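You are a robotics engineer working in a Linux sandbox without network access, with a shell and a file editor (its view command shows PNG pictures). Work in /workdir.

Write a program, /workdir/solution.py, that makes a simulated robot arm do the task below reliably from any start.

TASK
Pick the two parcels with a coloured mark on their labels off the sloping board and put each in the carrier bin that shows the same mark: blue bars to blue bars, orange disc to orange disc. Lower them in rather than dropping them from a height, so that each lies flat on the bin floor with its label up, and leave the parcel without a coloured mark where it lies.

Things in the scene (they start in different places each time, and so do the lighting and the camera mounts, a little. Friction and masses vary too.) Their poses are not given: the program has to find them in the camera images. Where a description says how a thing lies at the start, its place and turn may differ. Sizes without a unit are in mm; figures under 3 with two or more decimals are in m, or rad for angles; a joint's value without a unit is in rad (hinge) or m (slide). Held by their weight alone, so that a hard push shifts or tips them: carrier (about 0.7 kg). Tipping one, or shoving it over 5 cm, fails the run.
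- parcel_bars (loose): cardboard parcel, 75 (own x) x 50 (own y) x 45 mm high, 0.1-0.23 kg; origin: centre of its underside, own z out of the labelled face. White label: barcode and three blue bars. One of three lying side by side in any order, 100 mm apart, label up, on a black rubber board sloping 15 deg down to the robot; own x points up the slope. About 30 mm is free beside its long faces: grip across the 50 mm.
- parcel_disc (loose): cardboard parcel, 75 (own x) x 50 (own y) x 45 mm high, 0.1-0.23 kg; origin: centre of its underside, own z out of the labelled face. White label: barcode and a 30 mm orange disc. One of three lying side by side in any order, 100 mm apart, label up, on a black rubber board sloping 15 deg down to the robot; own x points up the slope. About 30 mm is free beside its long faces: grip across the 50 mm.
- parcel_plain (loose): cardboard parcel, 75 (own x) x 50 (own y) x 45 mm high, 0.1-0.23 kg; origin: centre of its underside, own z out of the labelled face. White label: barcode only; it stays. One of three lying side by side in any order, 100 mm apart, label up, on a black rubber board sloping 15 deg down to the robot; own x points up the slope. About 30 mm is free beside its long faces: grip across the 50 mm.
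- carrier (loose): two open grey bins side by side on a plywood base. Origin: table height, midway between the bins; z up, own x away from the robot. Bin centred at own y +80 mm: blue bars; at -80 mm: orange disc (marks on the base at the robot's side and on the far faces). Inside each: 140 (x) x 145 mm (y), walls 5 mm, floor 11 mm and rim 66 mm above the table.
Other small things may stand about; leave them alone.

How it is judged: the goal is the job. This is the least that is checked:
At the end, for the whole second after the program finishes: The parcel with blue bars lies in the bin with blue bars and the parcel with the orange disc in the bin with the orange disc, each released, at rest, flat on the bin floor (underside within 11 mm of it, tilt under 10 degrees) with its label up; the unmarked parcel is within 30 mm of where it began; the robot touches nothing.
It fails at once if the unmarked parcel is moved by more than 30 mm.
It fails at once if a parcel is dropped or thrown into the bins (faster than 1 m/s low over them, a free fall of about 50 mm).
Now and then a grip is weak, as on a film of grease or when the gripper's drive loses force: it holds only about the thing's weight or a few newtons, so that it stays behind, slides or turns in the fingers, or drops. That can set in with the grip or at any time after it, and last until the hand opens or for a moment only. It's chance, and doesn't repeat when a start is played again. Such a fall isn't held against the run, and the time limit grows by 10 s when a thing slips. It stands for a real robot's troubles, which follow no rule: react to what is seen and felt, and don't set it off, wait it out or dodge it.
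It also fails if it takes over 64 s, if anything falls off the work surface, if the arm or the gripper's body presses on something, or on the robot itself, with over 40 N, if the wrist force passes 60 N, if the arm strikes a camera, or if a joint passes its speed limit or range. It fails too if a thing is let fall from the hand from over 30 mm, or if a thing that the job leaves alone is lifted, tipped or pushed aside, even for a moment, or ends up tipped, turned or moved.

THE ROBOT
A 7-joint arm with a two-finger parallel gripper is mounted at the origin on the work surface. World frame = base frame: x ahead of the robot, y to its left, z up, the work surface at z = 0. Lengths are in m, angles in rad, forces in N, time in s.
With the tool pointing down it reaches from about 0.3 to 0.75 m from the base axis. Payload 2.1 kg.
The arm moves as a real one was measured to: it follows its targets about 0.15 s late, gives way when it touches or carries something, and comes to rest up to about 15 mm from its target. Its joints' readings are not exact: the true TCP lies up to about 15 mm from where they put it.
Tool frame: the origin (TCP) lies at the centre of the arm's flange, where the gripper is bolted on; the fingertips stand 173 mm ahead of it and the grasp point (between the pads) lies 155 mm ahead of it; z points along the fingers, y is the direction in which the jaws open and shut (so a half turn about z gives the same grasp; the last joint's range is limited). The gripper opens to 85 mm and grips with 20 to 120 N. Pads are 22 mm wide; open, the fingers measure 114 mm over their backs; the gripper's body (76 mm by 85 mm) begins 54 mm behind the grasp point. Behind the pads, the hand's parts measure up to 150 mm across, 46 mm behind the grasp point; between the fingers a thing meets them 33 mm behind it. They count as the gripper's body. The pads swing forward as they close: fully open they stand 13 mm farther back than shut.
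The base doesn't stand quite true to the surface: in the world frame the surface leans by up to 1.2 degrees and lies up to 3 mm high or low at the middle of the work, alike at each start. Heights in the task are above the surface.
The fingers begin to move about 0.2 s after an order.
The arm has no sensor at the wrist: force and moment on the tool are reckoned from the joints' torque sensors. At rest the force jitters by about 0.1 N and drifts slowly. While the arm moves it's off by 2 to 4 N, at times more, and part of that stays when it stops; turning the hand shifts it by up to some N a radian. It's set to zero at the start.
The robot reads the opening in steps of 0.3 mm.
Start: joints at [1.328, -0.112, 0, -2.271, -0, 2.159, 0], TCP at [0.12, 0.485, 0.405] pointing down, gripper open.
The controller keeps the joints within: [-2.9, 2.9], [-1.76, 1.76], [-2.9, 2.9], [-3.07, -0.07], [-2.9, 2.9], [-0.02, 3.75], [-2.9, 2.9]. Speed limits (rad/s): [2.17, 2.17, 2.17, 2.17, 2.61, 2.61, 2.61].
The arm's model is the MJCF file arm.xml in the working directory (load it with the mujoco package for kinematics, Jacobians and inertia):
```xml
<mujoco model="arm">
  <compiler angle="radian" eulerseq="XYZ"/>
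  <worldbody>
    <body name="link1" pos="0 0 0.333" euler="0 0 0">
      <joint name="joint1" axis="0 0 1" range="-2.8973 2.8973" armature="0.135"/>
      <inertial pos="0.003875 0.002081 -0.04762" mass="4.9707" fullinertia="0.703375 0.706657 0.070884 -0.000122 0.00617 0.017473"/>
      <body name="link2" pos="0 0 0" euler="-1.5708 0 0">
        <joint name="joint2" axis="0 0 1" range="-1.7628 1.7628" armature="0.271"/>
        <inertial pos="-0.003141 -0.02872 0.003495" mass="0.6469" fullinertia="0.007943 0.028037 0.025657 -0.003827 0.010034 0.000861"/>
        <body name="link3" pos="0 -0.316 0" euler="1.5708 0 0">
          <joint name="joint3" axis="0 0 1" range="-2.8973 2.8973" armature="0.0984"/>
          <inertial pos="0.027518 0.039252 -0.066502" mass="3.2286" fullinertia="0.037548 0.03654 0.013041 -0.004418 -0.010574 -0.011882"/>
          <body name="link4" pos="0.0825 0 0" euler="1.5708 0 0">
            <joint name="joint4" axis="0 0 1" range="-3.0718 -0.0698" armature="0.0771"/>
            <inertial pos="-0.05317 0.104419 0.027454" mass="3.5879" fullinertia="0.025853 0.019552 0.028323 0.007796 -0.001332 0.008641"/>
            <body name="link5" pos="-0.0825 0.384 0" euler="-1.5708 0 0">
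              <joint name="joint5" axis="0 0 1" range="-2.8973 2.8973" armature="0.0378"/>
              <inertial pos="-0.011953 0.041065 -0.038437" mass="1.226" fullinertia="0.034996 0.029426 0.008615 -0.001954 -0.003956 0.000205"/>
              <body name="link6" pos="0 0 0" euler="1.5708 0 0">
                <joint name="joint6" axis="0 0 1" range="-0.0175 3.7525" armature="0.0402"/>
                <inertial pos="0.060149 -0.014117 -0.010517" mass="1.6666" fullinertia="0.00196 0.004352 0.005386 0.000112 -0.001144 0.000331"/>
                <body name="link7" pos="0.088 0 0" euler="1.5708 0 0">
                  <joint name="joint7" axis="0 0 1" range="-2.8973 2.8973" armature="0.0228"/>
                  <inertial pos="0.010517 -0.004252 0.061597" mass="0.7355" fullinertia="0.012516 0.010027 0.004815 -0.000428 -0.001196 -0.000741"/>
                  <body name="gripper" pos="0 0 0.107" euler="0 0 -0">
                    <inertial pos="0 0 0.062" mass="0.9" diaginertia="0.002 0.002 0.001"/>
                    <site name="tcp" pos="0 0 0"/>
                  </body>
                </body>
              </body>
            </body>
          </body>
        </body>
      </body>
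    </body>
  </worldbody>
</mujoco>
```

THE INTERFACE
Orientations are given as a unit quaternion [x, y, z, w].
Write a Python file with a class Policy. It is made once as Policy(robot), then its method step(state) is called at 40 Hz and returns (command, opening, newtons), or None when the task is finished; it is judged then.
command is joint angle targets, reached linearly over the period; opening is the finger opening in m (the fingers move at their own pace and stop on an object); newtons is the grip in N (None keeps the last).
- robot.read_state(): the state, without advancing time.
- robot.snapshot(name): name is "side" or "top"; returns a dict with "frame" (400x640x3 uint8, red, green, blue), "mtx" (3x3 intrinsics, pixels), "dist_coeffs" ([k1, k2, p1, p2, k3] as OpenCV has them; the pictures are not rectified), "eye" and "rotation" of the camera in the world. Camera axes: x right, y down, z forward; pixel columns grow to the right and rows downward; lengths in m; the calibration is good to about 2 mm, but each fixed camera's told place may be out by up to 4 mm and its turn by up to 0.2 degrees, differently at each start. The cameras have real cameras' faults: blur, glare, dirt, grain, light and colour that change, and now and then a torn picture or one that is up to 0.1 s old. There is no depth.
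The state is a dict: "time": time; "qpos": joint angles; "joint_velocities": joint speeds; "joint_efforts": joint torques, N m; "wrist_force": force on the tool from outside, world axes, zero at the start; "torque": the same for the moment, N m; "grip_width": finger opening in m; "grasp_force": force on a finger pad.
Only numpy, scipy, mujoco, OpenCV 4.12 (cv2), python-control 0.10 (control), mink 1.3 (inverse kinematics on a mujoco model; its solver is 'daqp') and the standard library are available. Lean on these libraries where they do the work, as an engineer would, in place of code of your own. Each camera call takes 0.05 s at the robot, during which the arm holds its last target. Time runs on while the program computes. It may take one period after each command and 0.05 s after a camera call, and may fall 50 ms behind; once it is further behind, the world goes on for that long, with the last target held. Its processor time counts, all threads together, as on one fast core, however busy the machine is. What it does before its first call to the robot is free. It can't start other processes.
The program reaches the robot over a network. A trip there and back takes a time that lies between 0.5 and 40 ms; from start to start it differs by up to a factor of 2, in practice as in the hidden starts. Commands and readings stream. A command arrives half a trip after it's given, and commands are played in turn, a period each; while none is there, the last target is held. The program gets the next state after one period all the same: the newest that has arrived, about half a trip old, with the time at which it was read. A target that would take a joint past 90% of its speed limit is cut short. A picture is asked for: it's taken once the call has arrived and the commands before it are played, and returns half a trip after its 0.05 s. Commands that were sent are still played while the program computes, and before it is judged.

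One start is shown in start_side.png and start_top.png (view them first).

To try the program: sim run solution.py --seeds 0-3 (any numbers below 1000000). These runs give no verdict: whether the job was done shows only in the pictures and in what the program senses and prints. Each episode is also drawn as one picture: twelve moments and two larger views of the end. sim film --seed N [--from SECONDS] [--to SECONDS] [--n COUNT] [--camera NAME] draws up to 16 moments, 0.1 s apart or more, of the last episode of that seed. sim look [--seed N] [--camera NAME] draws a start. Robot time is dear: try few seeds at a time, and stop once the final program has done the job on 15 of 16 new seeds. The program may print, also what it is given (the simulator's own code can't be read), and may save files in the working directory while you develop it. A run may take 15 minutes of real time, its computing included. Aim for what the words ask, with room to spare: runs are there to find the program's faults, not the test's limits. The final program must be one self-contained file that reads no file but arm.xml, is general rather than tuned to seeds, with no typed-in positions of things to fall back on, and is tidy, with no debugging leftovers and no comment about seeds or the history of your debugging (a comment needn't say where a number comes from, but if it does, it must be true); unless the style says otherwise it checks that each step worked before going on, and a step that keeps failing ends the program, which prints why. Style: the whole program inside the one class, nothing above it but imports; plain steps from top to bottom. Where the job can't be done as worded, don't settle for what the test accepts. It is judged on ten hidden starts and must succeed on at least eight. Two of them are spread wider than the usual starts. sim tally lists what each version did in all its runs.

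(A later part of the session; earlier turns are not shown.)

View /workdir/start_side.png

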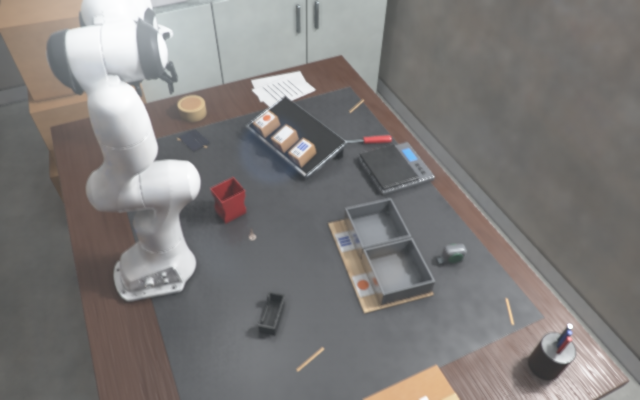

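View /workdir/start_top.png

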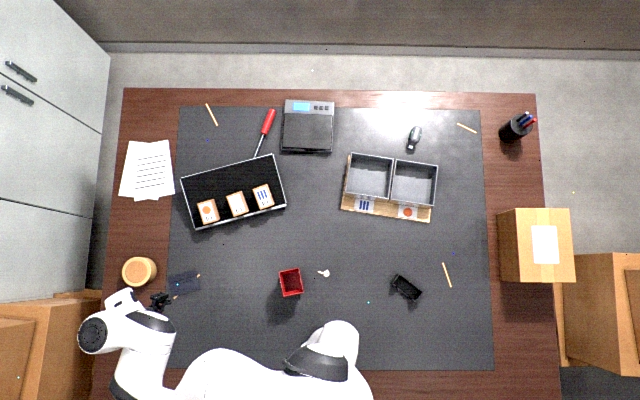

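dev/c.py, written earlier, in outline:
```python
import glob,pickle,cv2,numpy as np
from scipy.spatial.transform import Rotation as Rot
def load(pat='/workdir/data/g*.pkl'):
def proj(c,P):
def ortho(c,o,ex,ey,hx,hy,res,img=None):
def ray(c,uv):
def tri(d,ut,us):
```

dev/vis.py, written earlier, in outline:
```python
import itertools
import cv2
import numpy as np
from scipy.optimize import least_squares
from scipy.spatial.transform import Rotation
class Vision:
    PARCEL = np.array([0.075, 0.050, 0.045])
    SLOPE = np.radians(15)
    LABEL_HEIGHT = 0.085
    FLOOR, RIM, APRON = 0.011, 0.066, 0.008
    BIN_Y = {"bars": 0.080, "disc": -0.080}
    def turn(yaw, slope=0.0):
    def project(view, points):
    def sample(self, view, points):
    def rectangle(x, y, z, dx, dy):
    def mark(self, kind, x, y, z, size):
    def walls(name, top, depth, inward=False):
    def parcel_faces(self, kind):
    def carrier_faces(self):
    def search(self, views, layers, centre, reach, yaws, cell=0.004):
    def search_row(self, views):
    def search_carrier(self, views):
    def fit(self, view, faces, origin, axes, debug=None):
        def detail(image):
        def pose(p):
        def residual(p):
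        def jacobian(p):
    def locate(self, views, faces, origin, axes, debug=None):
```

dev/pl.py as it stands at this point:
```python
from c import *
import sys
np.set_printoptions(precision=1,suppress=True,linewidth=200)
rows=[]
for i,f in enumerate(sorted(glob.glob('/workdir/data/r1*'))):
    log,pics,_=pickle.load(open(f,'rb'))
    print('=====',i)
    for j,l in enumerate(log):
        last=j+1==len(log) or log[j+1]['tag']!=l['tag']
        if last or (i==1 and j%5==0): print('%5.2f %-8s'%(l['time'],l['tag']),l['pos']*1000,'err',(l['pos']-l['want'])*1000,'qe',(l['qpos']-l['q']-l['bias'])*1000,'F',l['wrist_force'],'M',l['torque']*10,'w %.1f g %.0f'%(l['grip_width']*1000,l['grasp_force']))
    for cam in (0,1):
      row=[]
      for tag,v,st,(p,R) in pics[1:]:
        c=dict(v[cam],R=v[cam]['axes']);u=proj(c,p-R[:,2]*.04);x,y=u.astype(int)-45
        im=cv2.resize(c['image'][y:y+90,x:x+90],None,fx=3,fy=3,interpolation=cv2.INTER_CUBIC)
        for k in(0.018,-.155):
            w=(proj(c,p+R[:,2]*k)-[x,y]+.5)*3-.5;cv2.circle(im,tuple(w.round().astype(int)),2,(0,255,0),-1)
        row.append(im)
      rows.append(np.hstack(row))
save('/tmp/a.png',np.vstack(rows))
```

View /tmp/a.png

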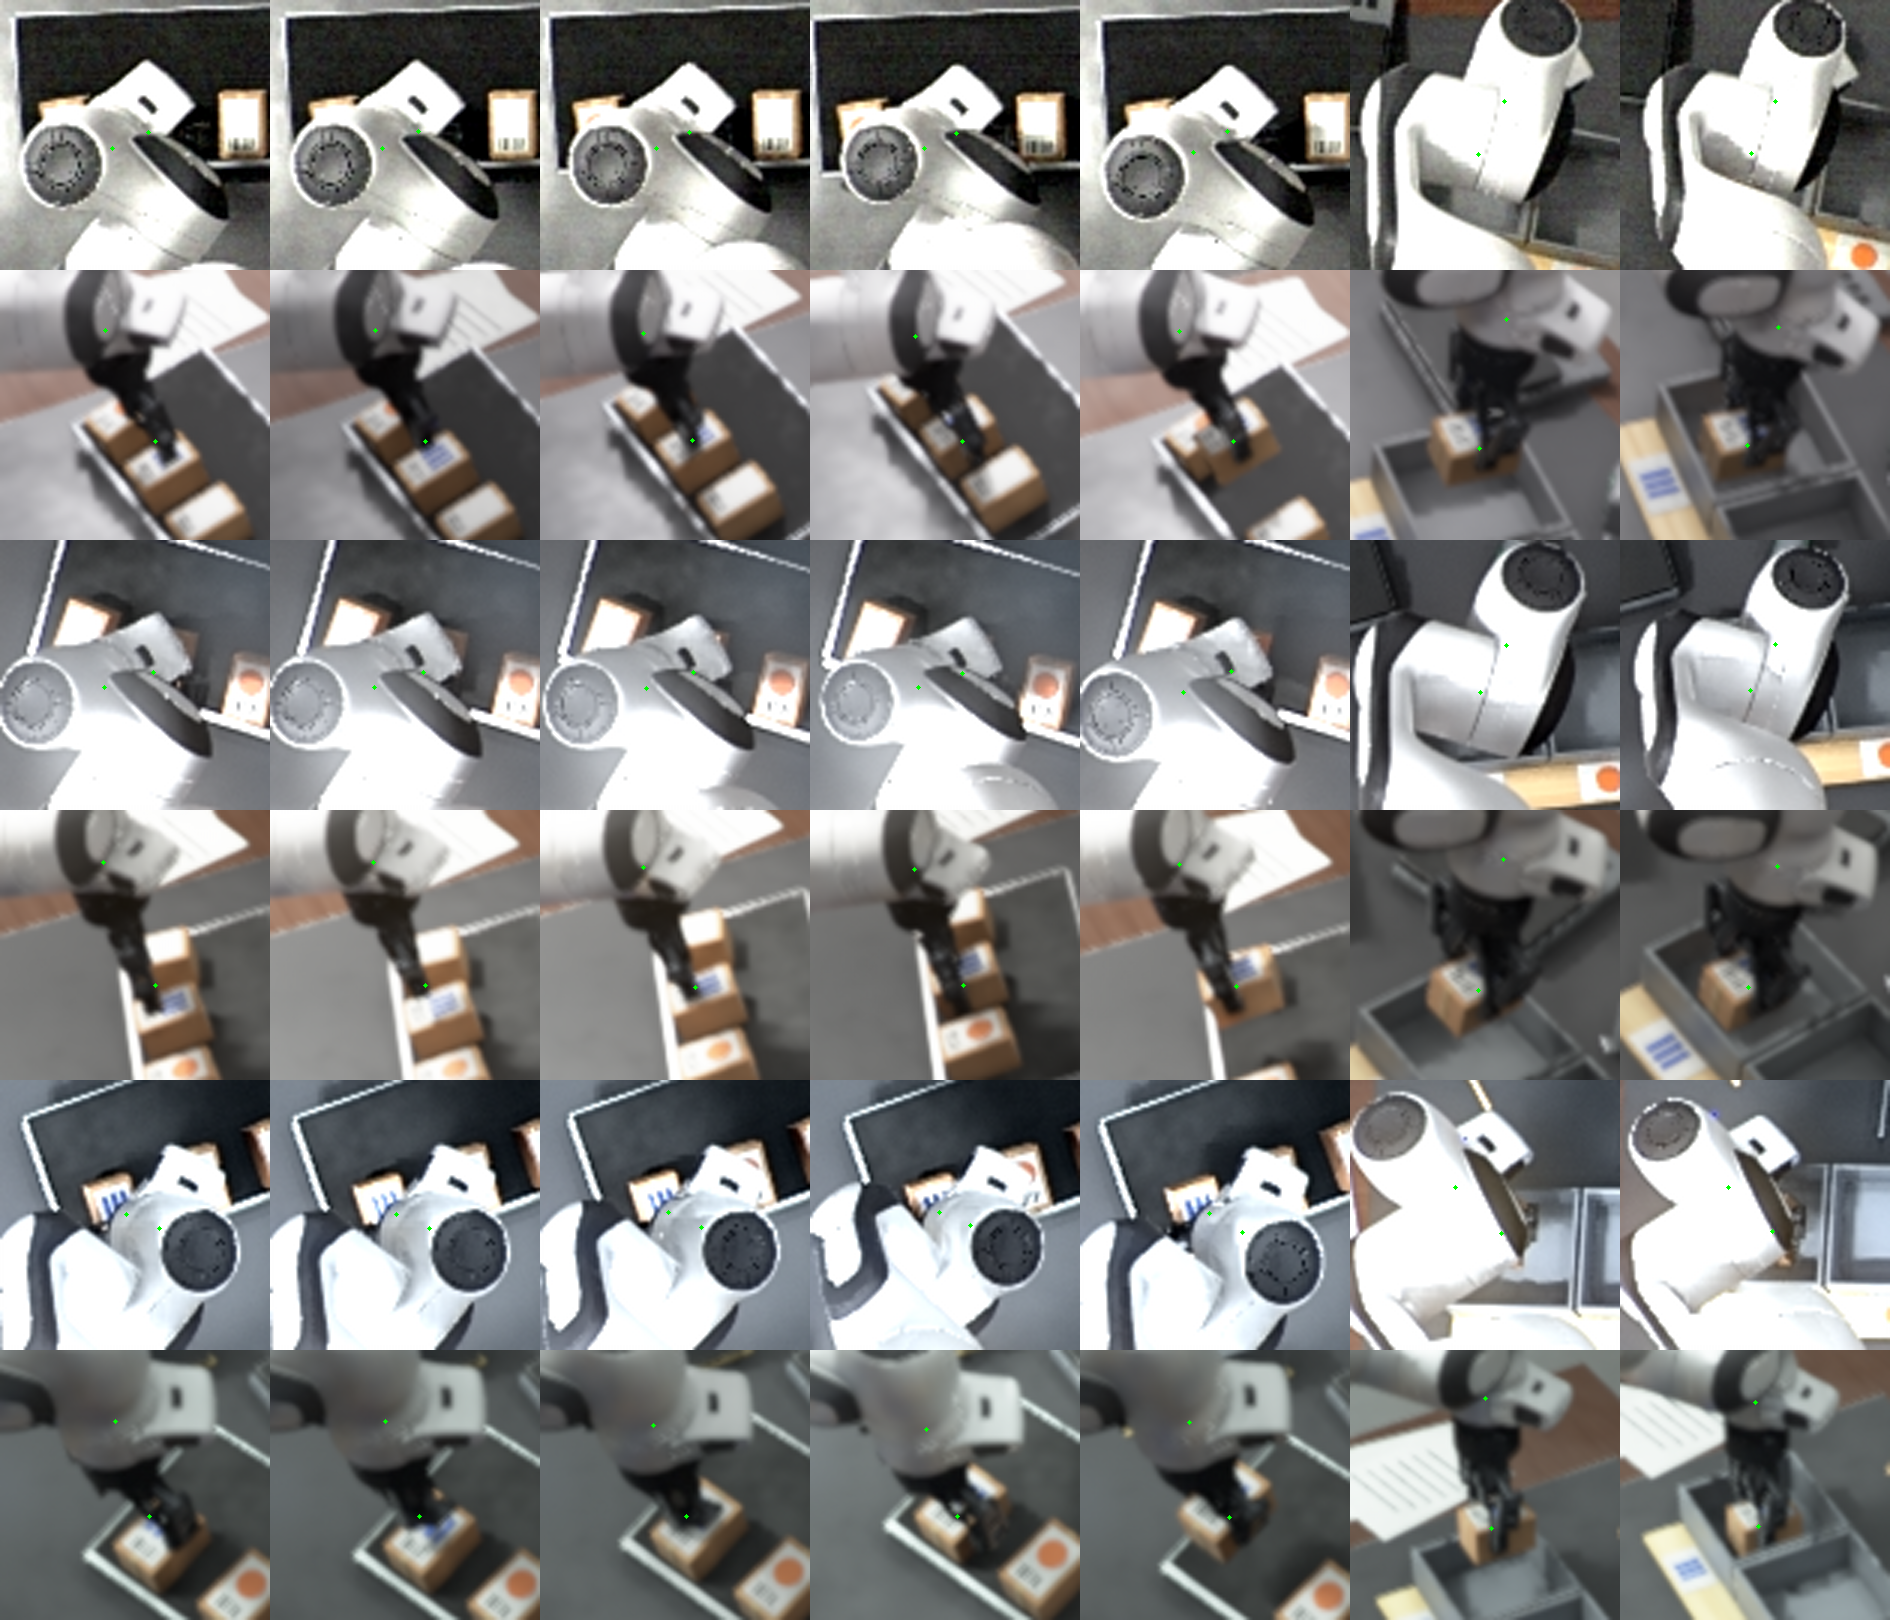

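```bash
cd /workdir/dev; cat > hand.py <<'E'
from c import *
from vis import *
np.set_printoptions(precision=1,suppress=True,linewidth=200)
V=Vision()
def tipfit(before,now,tip,R,dbg):
    box=np.array([[a*w,b*t,-h] for w,t,h in((.011,.007,0),(.011,.008,.03),) for a in(-1,1) for b in(-1,1)])
    box2=np.array([[a*w,b*t,-h] for w,t,h in((.012,.012,.03),(.018,.045,.07),) for a in(-1,1) for b in(-1,1)])
    c=np.round(V.project(now,tip)).astype(int);n=13;low=c-n
    cut=lambda v:v['image'][low[1]:low[1]+2*n+1,low[0]:low[0]+2*n+1]
    A,B=cut(before),cut(now)
    def res(p,show=False):
        paint=np.zeros((4*(2*n+1),)*2,np.uint8)
        for bx in(box,box2):
            uv=(V.project(now,tip+(bx+[p[0],p[1],0])@R.T)-low)*4+1.5
            cv2.fillConvexPoly(paint,cv2.convexHull(np.round(uv*16).astype(np.int32)),255,shift=4)
        a=cv2.GaussianBlur(cv2.resize(paint,None,fx=.25,fy=.25,interpolation=cv2.INTER_AREA)/255.,(0,0),1.)[...,None]*np.ones(3)
        X=np.c_[(A*(1-a)).ravel(),(1-a).ravel(),a.ravel()]
        k=np.linalg.lstsq(X,B.ravel(),rcond=None)[0]
        if show: dbg.append(np.hstack([A,B,(X@k).reshape(B.shape)]))
        return ((X@k-B.ravel())**2).mean()/B.var()
    g=np.arange(-24,25,3)*1e-3
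    p=min(itertools.product(g,g),key=res)
    g=np.arange(-3,4)*1e-3
    p=min(itertools.product(p[0]+g,p[1]+g),key=res)
    return np.array(p),res(p,True)
dbg=[]
for f in sorted(glob.glob('/workdir/data/r1*')):
    log,pics,_=pickle.load(open(f,'rb'));v=pics[0][1]
    r=V.search_row(v)[0];A=V.turn(r[2],V.SLOPE); os=[np.r_[r[1],.085]+A[:,1]*y for y in(.1,0,-.1)]
    order=np.argsort([sum(V.tint(v,o,A)) for o in os])
    o,P,ft=V.locate(v,V.parcel_faces('bars'),os[order[0]],A)
    _,w,st,(p,R)=pics[3];tip=p+.018*R[:,2]
    so=ft[1][0];t2=tip-P[:,2]*((tip-so)@P[:,2])
    d,e=tipfit(v[1],w[1],t2,R,dbg)
    print('fk tip rel',(tip-o)@P*1000,'seen rel',(t2+R[:,:2]@d-so)@P*1000,e)
save('/tmp/a.png',cv2.resize(np.vstack(dbg).astype(np.float32),None,fx=12,fy=12,interpolation=cv2.INTER_CUBIC))
E
python hand.py
cat > sysid.py <<'E'
from c import *
from scipy.optimize import least_squares
np.set_printoptions(precision=3,suppress=True,linewidth=200)
for f in sorted(glob.glob('/workdir/data/r1*')):
    log,_,_=pickle.load(open(f,'rb'))
    t=np.array([l['time'] for l in log]);q=np.array([l['qpos'] for l in log]);u=np.array([l['q']+l['bias'] for l in log]);v=np.array([l['joint_velocities'] for l in log])
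    a=np.gradient(v,t,axis=0)
    for j in range(7):
        m=(abs(v[:,j])>.015)
        X=np.c_[v[:,j],a[:,j],np.sign(v[:,j]),np.ones(len(t))][m];y=(u-q)[m,j]
        k=np.linalg.lstsq(X,y,rcond=None)[0];print(j+1,k,np.std(X@k-y).round(4),end=' | ')
    print()
E
python sysid.py
```

View /tmp/a.png

```text
fk tip rel [-2.1 -1.7  1.2] seen rel [-3.6 -9.2 -0. ] 0.10006192865110547
fk tip rel [-1.4 -2.4  5.1] seen rel [-2.3 -8.3 -0. ] 0.14764635401031304
fk tip rel [-2.3  0.6  9.5] seen rel [-10.6   0.9  -0.1] 0.17235154632225544
1 [ 0.169  0.007  0.014 -0.006] 0.0033 | 2 [ 0.182  0.023  0.016 -0.006] 0.0096 | 3 [0.139 0.028 0.006 0.013] 0.0052 | 4 [ 0.255  0.023  0.008 -0.001] 0.0111 | 5 [0.186 0.015 0.026 0.003] 0.0033 | 6 [ 0.196  0.015  0.028 -0.006] 0.0115 | 7 [0.216 0.023 0.026 0.008] 0.0081 | 
1 [ 0.17   0.008  0.014 -0.006] 0.0035 | 2 [ 0.166  0.023  0.019 -0.008] 0.0085 | 3 [0.139 0.028 0.006 0.013] 0.0062 | 4 [ 0.255  0.024  0.008 -0.003] 0.0109 | 5 [0.186 0.016 0.025 0.004] 0.0034 | 6 [ 0.178  0.015  0.029 -0.005] 0.011 | 7 [0.216 0.021 0.028 0.006] 0.0086 | 
1 [ 0.188  0.014  0.013 -0.003] 0.0072 | 2 [ 0.223  0.029  0.015 -0.006] 0.0137 | 3 [0.136 0.023 0.015 0.005] 0.0151 | 4 [ 0.245  0.025  0.009 -0.001] 0.0132 | 5 [0.192 0.017 0.024 0.005] 0.0075 | 6 [ 0.203  0.018  0.029 -0.005] 0.0147 | 7 [0.186 0.015 0.031 0.003] 0.0108 |
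```

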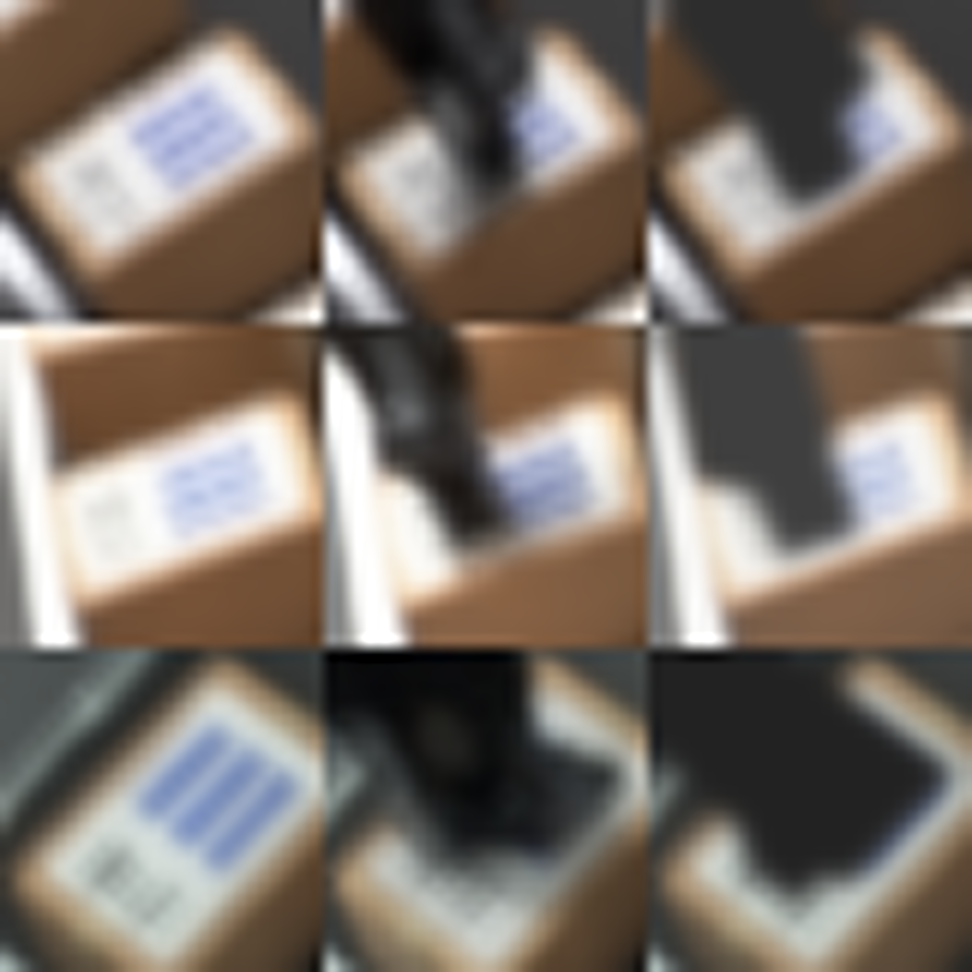

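```bash
cd /workdir/dev; python -c "
from c import *
np.set_printoptions(precision=2,suppress=True,linewidth=200)
for f in sorted(glob.glob('/workdir/data/r1*')):
    log,pics,_=pickle.load(open(f,'rb'));R=pics[4][3][1];L=[l for l in log if l['tag']=='close'];print()
    for l in L[6:28]: print('%.2f w %.1f g %.2f'%(l['time'],l['grip_width']*1000,l['grasp_force']),(l['wrist_force']-L[0]['wrist_force'])@R,(l['torque']-L[0]['torque'])@R,(l['pos']-L[0]['pos'])@R*1000)
"
```

```text

16.62 w 85.0 g 0.00 [-0.12  0.02  0.27] [-0.01  0.    0.02] [ 0.13 -0.08 -0.06]
16.65 w 85.0 g 0.00 [-0.1   0.12  0.14] [-0.01 -0.02  0.  ] [ 0.13 -0.09 -0.07]
16.68 w 85.0 g 0.00 [-0.15  0.23  0.14] [ 0.  0. -0.] [ 0.14 -0.08 -0.07]
16.70 w 84.4 g 0.00 [ 0.11 -0.11  0.25] [0.01 0.01 0.  ] [ 0.15 -0.07 -0.07]
16.73 w 81.5 g 0.00 [-0.07  0.12  0.38] [ 0.02  0.02 -0.01] [ 0.14 -0.06 -0.06]
16.75 w 78.3 g 0.00 [-0.03  0.15  0.27] [-0.01 -0.01  0.02] [ 0.14 -0.08 -0.08]
16.77 w 75.0 g 0.00 [-0.01  0.14  0.41] [ 0.   -0.01  0.01] [ 0.14 -0.08 -0.07]
16.80 w 71.5 g 0.00 [0.01 0.16 0.13] [ 0.01  0.01 -0.01] [ 0.14 -0.09 -0.08]
16.82 w 68.0 g 0.00 [-0.3   0.17  0.2 ] [-0.01 -0.01  0.  ] [ 0.15 -0.08 -0.07]
16.85 w 64.5 g 0.00 [0.01 0.27 0.19] [ 0.01 -0.02 -0.  ] [ 0.15 -0.09 -0.07]
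16.88 w 61.0 g 2.81 [-2.26 -2.73 -3.38] [ 1.44 -0.56  0.02] [ 0.17 -0.12 -0.09]
16.90 w 57.2 g 0.79 [-0.59 -1.99 -1.98] [ 0.67 -0.12  0.02] [ 0.58 -0.8  -0.37]
16.93 w 53.7 g 1.35 [-1.16 -2.07 -2.05] [ 0.78 -0.24  0.01] [ 0.99 -1.51 -0.67]
16.95 w 49.9 g 3.18 [-0.98 -1.18 -4.58] [ 0.53 -0.26  0.01] [ 1.35 -2.09 -0.93]
16.98 w 48.8 g 62.00 [-0.36 -1.34  0.72] [ 0.71  0.07 -0.05] [ 1.64 -2.37 -1.55]
17.00 w 48.8 g 62.00 [0.74 0.11 1.85] [ 0.31  0.12 -0.01] [ 1.87 -2.45 -1.71]
17.02 w 48.8 g 62.03 [-0.87  1.07  2.82] [ 0.05 -0.18 -0.01] [ 1.85 -2.22 -1.51]
17.05 w 48.8 g 62.68 [-1.86  1.17 -2.92] [-0.04 -0.54  0.03] [ 1.76 -2.06 -1.28]
17.07 w 48.8 g 63.06 [-2.62  0.99 -5.57] [ 0.06 -0.81  0.  ] [ 1.78 -2.06 -1.29]
17.10 w 48.8 g 63.05 [-2.26  1.14 -5.57] [-0.11 -0.64 -0.  ] [ 1.78 -2.06 -1.29]
17.12 w 48.8 g 63.04 [-2.04  1.4  -5.37] [-0.18 -0.56  0.  ] [ 1.79 -2.08 -1.31]
17.15 w 48.8 g 63.04 [-2.26  0.97 -5.74] [-0.14 -0.62  0.01] [ 1.79 -2.07 -1.31]

16.48 w 85.0 g 0.00 [-0.12  0.02  0.01] [0.01 0.01 0.  ] [ 0.13 -0.1  -0.07]
16.50 w 85.0 g 0.00 [-0.04  0.15  0.12] [-0.01 -0.    0.01] [ 0.12 -0.1  -0.07]
16.52 w 85.0 g 0.00 [-0.06  0.1  -0.15] [-0.01  0.    0.  ] [ 0.12 -0.1  -0.07]
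16.55 w 84.4 g 0.00 [-0.11 -0.04 -0.04] [0.02 0.01 0.01] [ 0.13 -0.1  -0.07]
16.57 w 81.5 g 0.00 [-0.04  0.11  0.11] [ 0.  0. -0.] [ 0.13 -0.11 -0.08]
16.60 w 78.3 g 0.00 [ 0.04  0.31 -0.14] [-0.01  0.01  0.  ] [ 0.14 -0.1  -0.07]
16.62 w 75.0 g 0.00 [-0.03  0.22 -0.05] [ 0.01  0.   -0.  ] [ 0.14 -0.11 -0.07]
16.65 w 71.5 g 0.00 [-0.07  0.14 -0.06] [ 0.02 -0.   -0.  ] [ 0.13 -0.1  -0.07]
16.68 w 68.0 g 0.00 [ 0.02  0.2  -0.03] [-0.01 -0.01 -0.  ] [ 0.14 -0.11 -0.07]
16.70 w 64.5 g 0.00 [-0.03  0.24  0.04] [-0.   -0.02  0.  ] [ 0.14 -0.11 -0.08]
16.73 w 61.0 g 1.12 [-0.88 -0.48 -0.64] [ 0.2  -0.18 -0.06] [ 0.3  -0.52 -0.23]
16.75 w 57.2 g 1.20 [-1.28 -2.13 -1.83] [ 0.62 -0.27 -0.04] [ 0.59 -1.42 -0.58]
16.77 w 53.7 g 1.14 [-0.75 -2.23 -1.45] [ 0.63 -0.19 -0.01] [ 0.98 -2.26 -0.94]
16.80 w 49.9 g 3.22 [-0.82 -1.69 -4.21] [ 0.34 -0.3  -0.01] [ 1.32 -2.91 -1.24]
16.82 w 49.1 g 62.00 [-0.88 -2.01  0.44] [ 0.6  -0.09 -0.03] [ 1.52 -3.24 -1.81]
16.85 w 49.1 g 62.01 [ 0.57 -1.16  1.4 ] [ 0.23  0.05 -0.  ] [ 1.64 -3.33 -1.9 ]
16.88 w 49.1 g 64.04 [ -2.09   2.36 -13.17] [-0.68 -0.62  0.06] [ 1.64 -3.06 -1.62]
16.90 w 49.1 g 63.05 [-1.05  2.03 -8.12] [-0.78 -0.25  0.04] [ 1.67 -3.02 -1.58]
16.93 w 49.1 g 63.07 [-1.76  1.75 -7.27] [-0.63 -0.57  0.04] [ 1.66 -3.02 -1.58]
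16.95 w 49.1 g 63.08 [-2.18  1.69 -7.42] [-0.55 -0.73  0.05] [ 1.67 -3.01 -1.57]
16.98 w 49.1 g 63.09 [-1.99  1.79 -7.12] [-0.59 -0.63  0.04] [ 1.66 -3.01 -1.58]
17.00 w 49.1 g 63.09 [-1.75  1.83 -7.12] [-0.61 -0.58  0.05] [ 1.65 -3.02 -1.57]

16.27 w 85.0 g 0.00 [-0.31 -0.11 -0.01] [-0.02 -0.02  0.  ] [ 0.1   0.07 -0.03]
16.30 w 85.0 g 0.00 [-0.37 -0.22  0.1 ] [-0.01 -0.01 -0.01] [ 0.09  0.07 -0.04]
16.32 w 85.0 g 0.00 [-0.23 -0.13 -0.04] [-0.01 -0.02 -0.01] [ 0.1   0.08 -0.04]
16.35 w 84.4 g 0.00 [-0.4  -0.06  0.13] [-0.03 -0.01 -0.  ] [ 0.1   0.07 -0.05]
16.38 w 81.5 g 0.00 [-0.26 -0.03 -0.11] [-0.01 -0.01  0.  ] [ 0.11  0.07 -0.04]
16.40 w 78.3 g 0.00 [-0.33 -0.01  0.11] [-0.   -0.02  0.  ] [ 0.11  0.08 -0.05]
16.43 w 75.0 g 0.00 [-0.37  0.01  0.13] [-0.02 -0.02 -0.01] [ 0.11  0.08 -0.05]
16.45 w 71.5 g 0.00 [-0.27 -0.06  0.07] [ 0.   -0.03 -0.01] [ 0.1   0.08 -0.04]
16.48 w 68.0 g 0.69 [-1.15  0.67 -0.42] [-0.23 -0.2   0.01] [ 0.23  0.32 -0.14]
16.50 w 64.5 g 0.81 [-1.12  1.58 -1.21] [-0.48 -0.21  0.01] [ 0.46  0.83 -0.33]
16.52 w 61.0 g 0.84 [-0.83  1.03 -1.07] [-0.48 -0.14 -0.01] [ 0.7   1.35 -0.53]
16.55 w 57.2 g 0.86 [-1.1   1.1  -1.42] [-0.52 -0.16 -0.03] [ 0.88  1.72 -0.67]
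16.57 w 53.7 g 0.83 [-0.67  1.13 -1.29] [-0.48 -0.13 -0.03] [ 1.02  1.99 -0.77]
16.60 w 49.9 g 37.65 [ -8.79 -12.5  -45.55] [ 2.65 -2.24 -0.01] [ 1.11  2.14 -0.84]
16.62 w 49.3 g 61.94 [-2.45 -0.24  0.27] [-0.07 -0.34 -0.03] [ 1.18  2.16 -1.54]
16.65 w 49.3 g 61.75 [-1.16 -1.82  1.06] [ 0.26 -0.23 -0.05] [ 1.26  2.12 -1.79]
16.68 w 49.3 g 61.80 [-0.84 -0.99  1.54] [ 0.14 -0.11 -0.03] [ 1.3   1.93 -1.66]
16.70 w 49.3 g 64.00 [-2.17 -1.8  -9.59] [ 0.12 -0.42 -0.  ] [ 1.18  1.7  -1.38]
16.73 w 49.3 g 63.22 [-2.92 -1.89 -7.11] [ 0.23 -0.62 -0.  ] [ 1.21  1.71 -1.38]
16.75 w 49.3 g 63.29 [-3.09 -1.79 -8.12] [ 0.11 -0.7   0.01] [ 1.22  1.71 -1.39]
16.77 w 49.3 g 63.28 [-2.62 -1.8  -7.72] [ 0.25 -0.56  0.  ] [ 1.21  1.7  -1.38]
16.80 w 49.3 g 63.30 [-2.95 -1.77 -7.83] [ 0.18 -0.63 -0.01] [ 1.21  1.7  -1.38]
```

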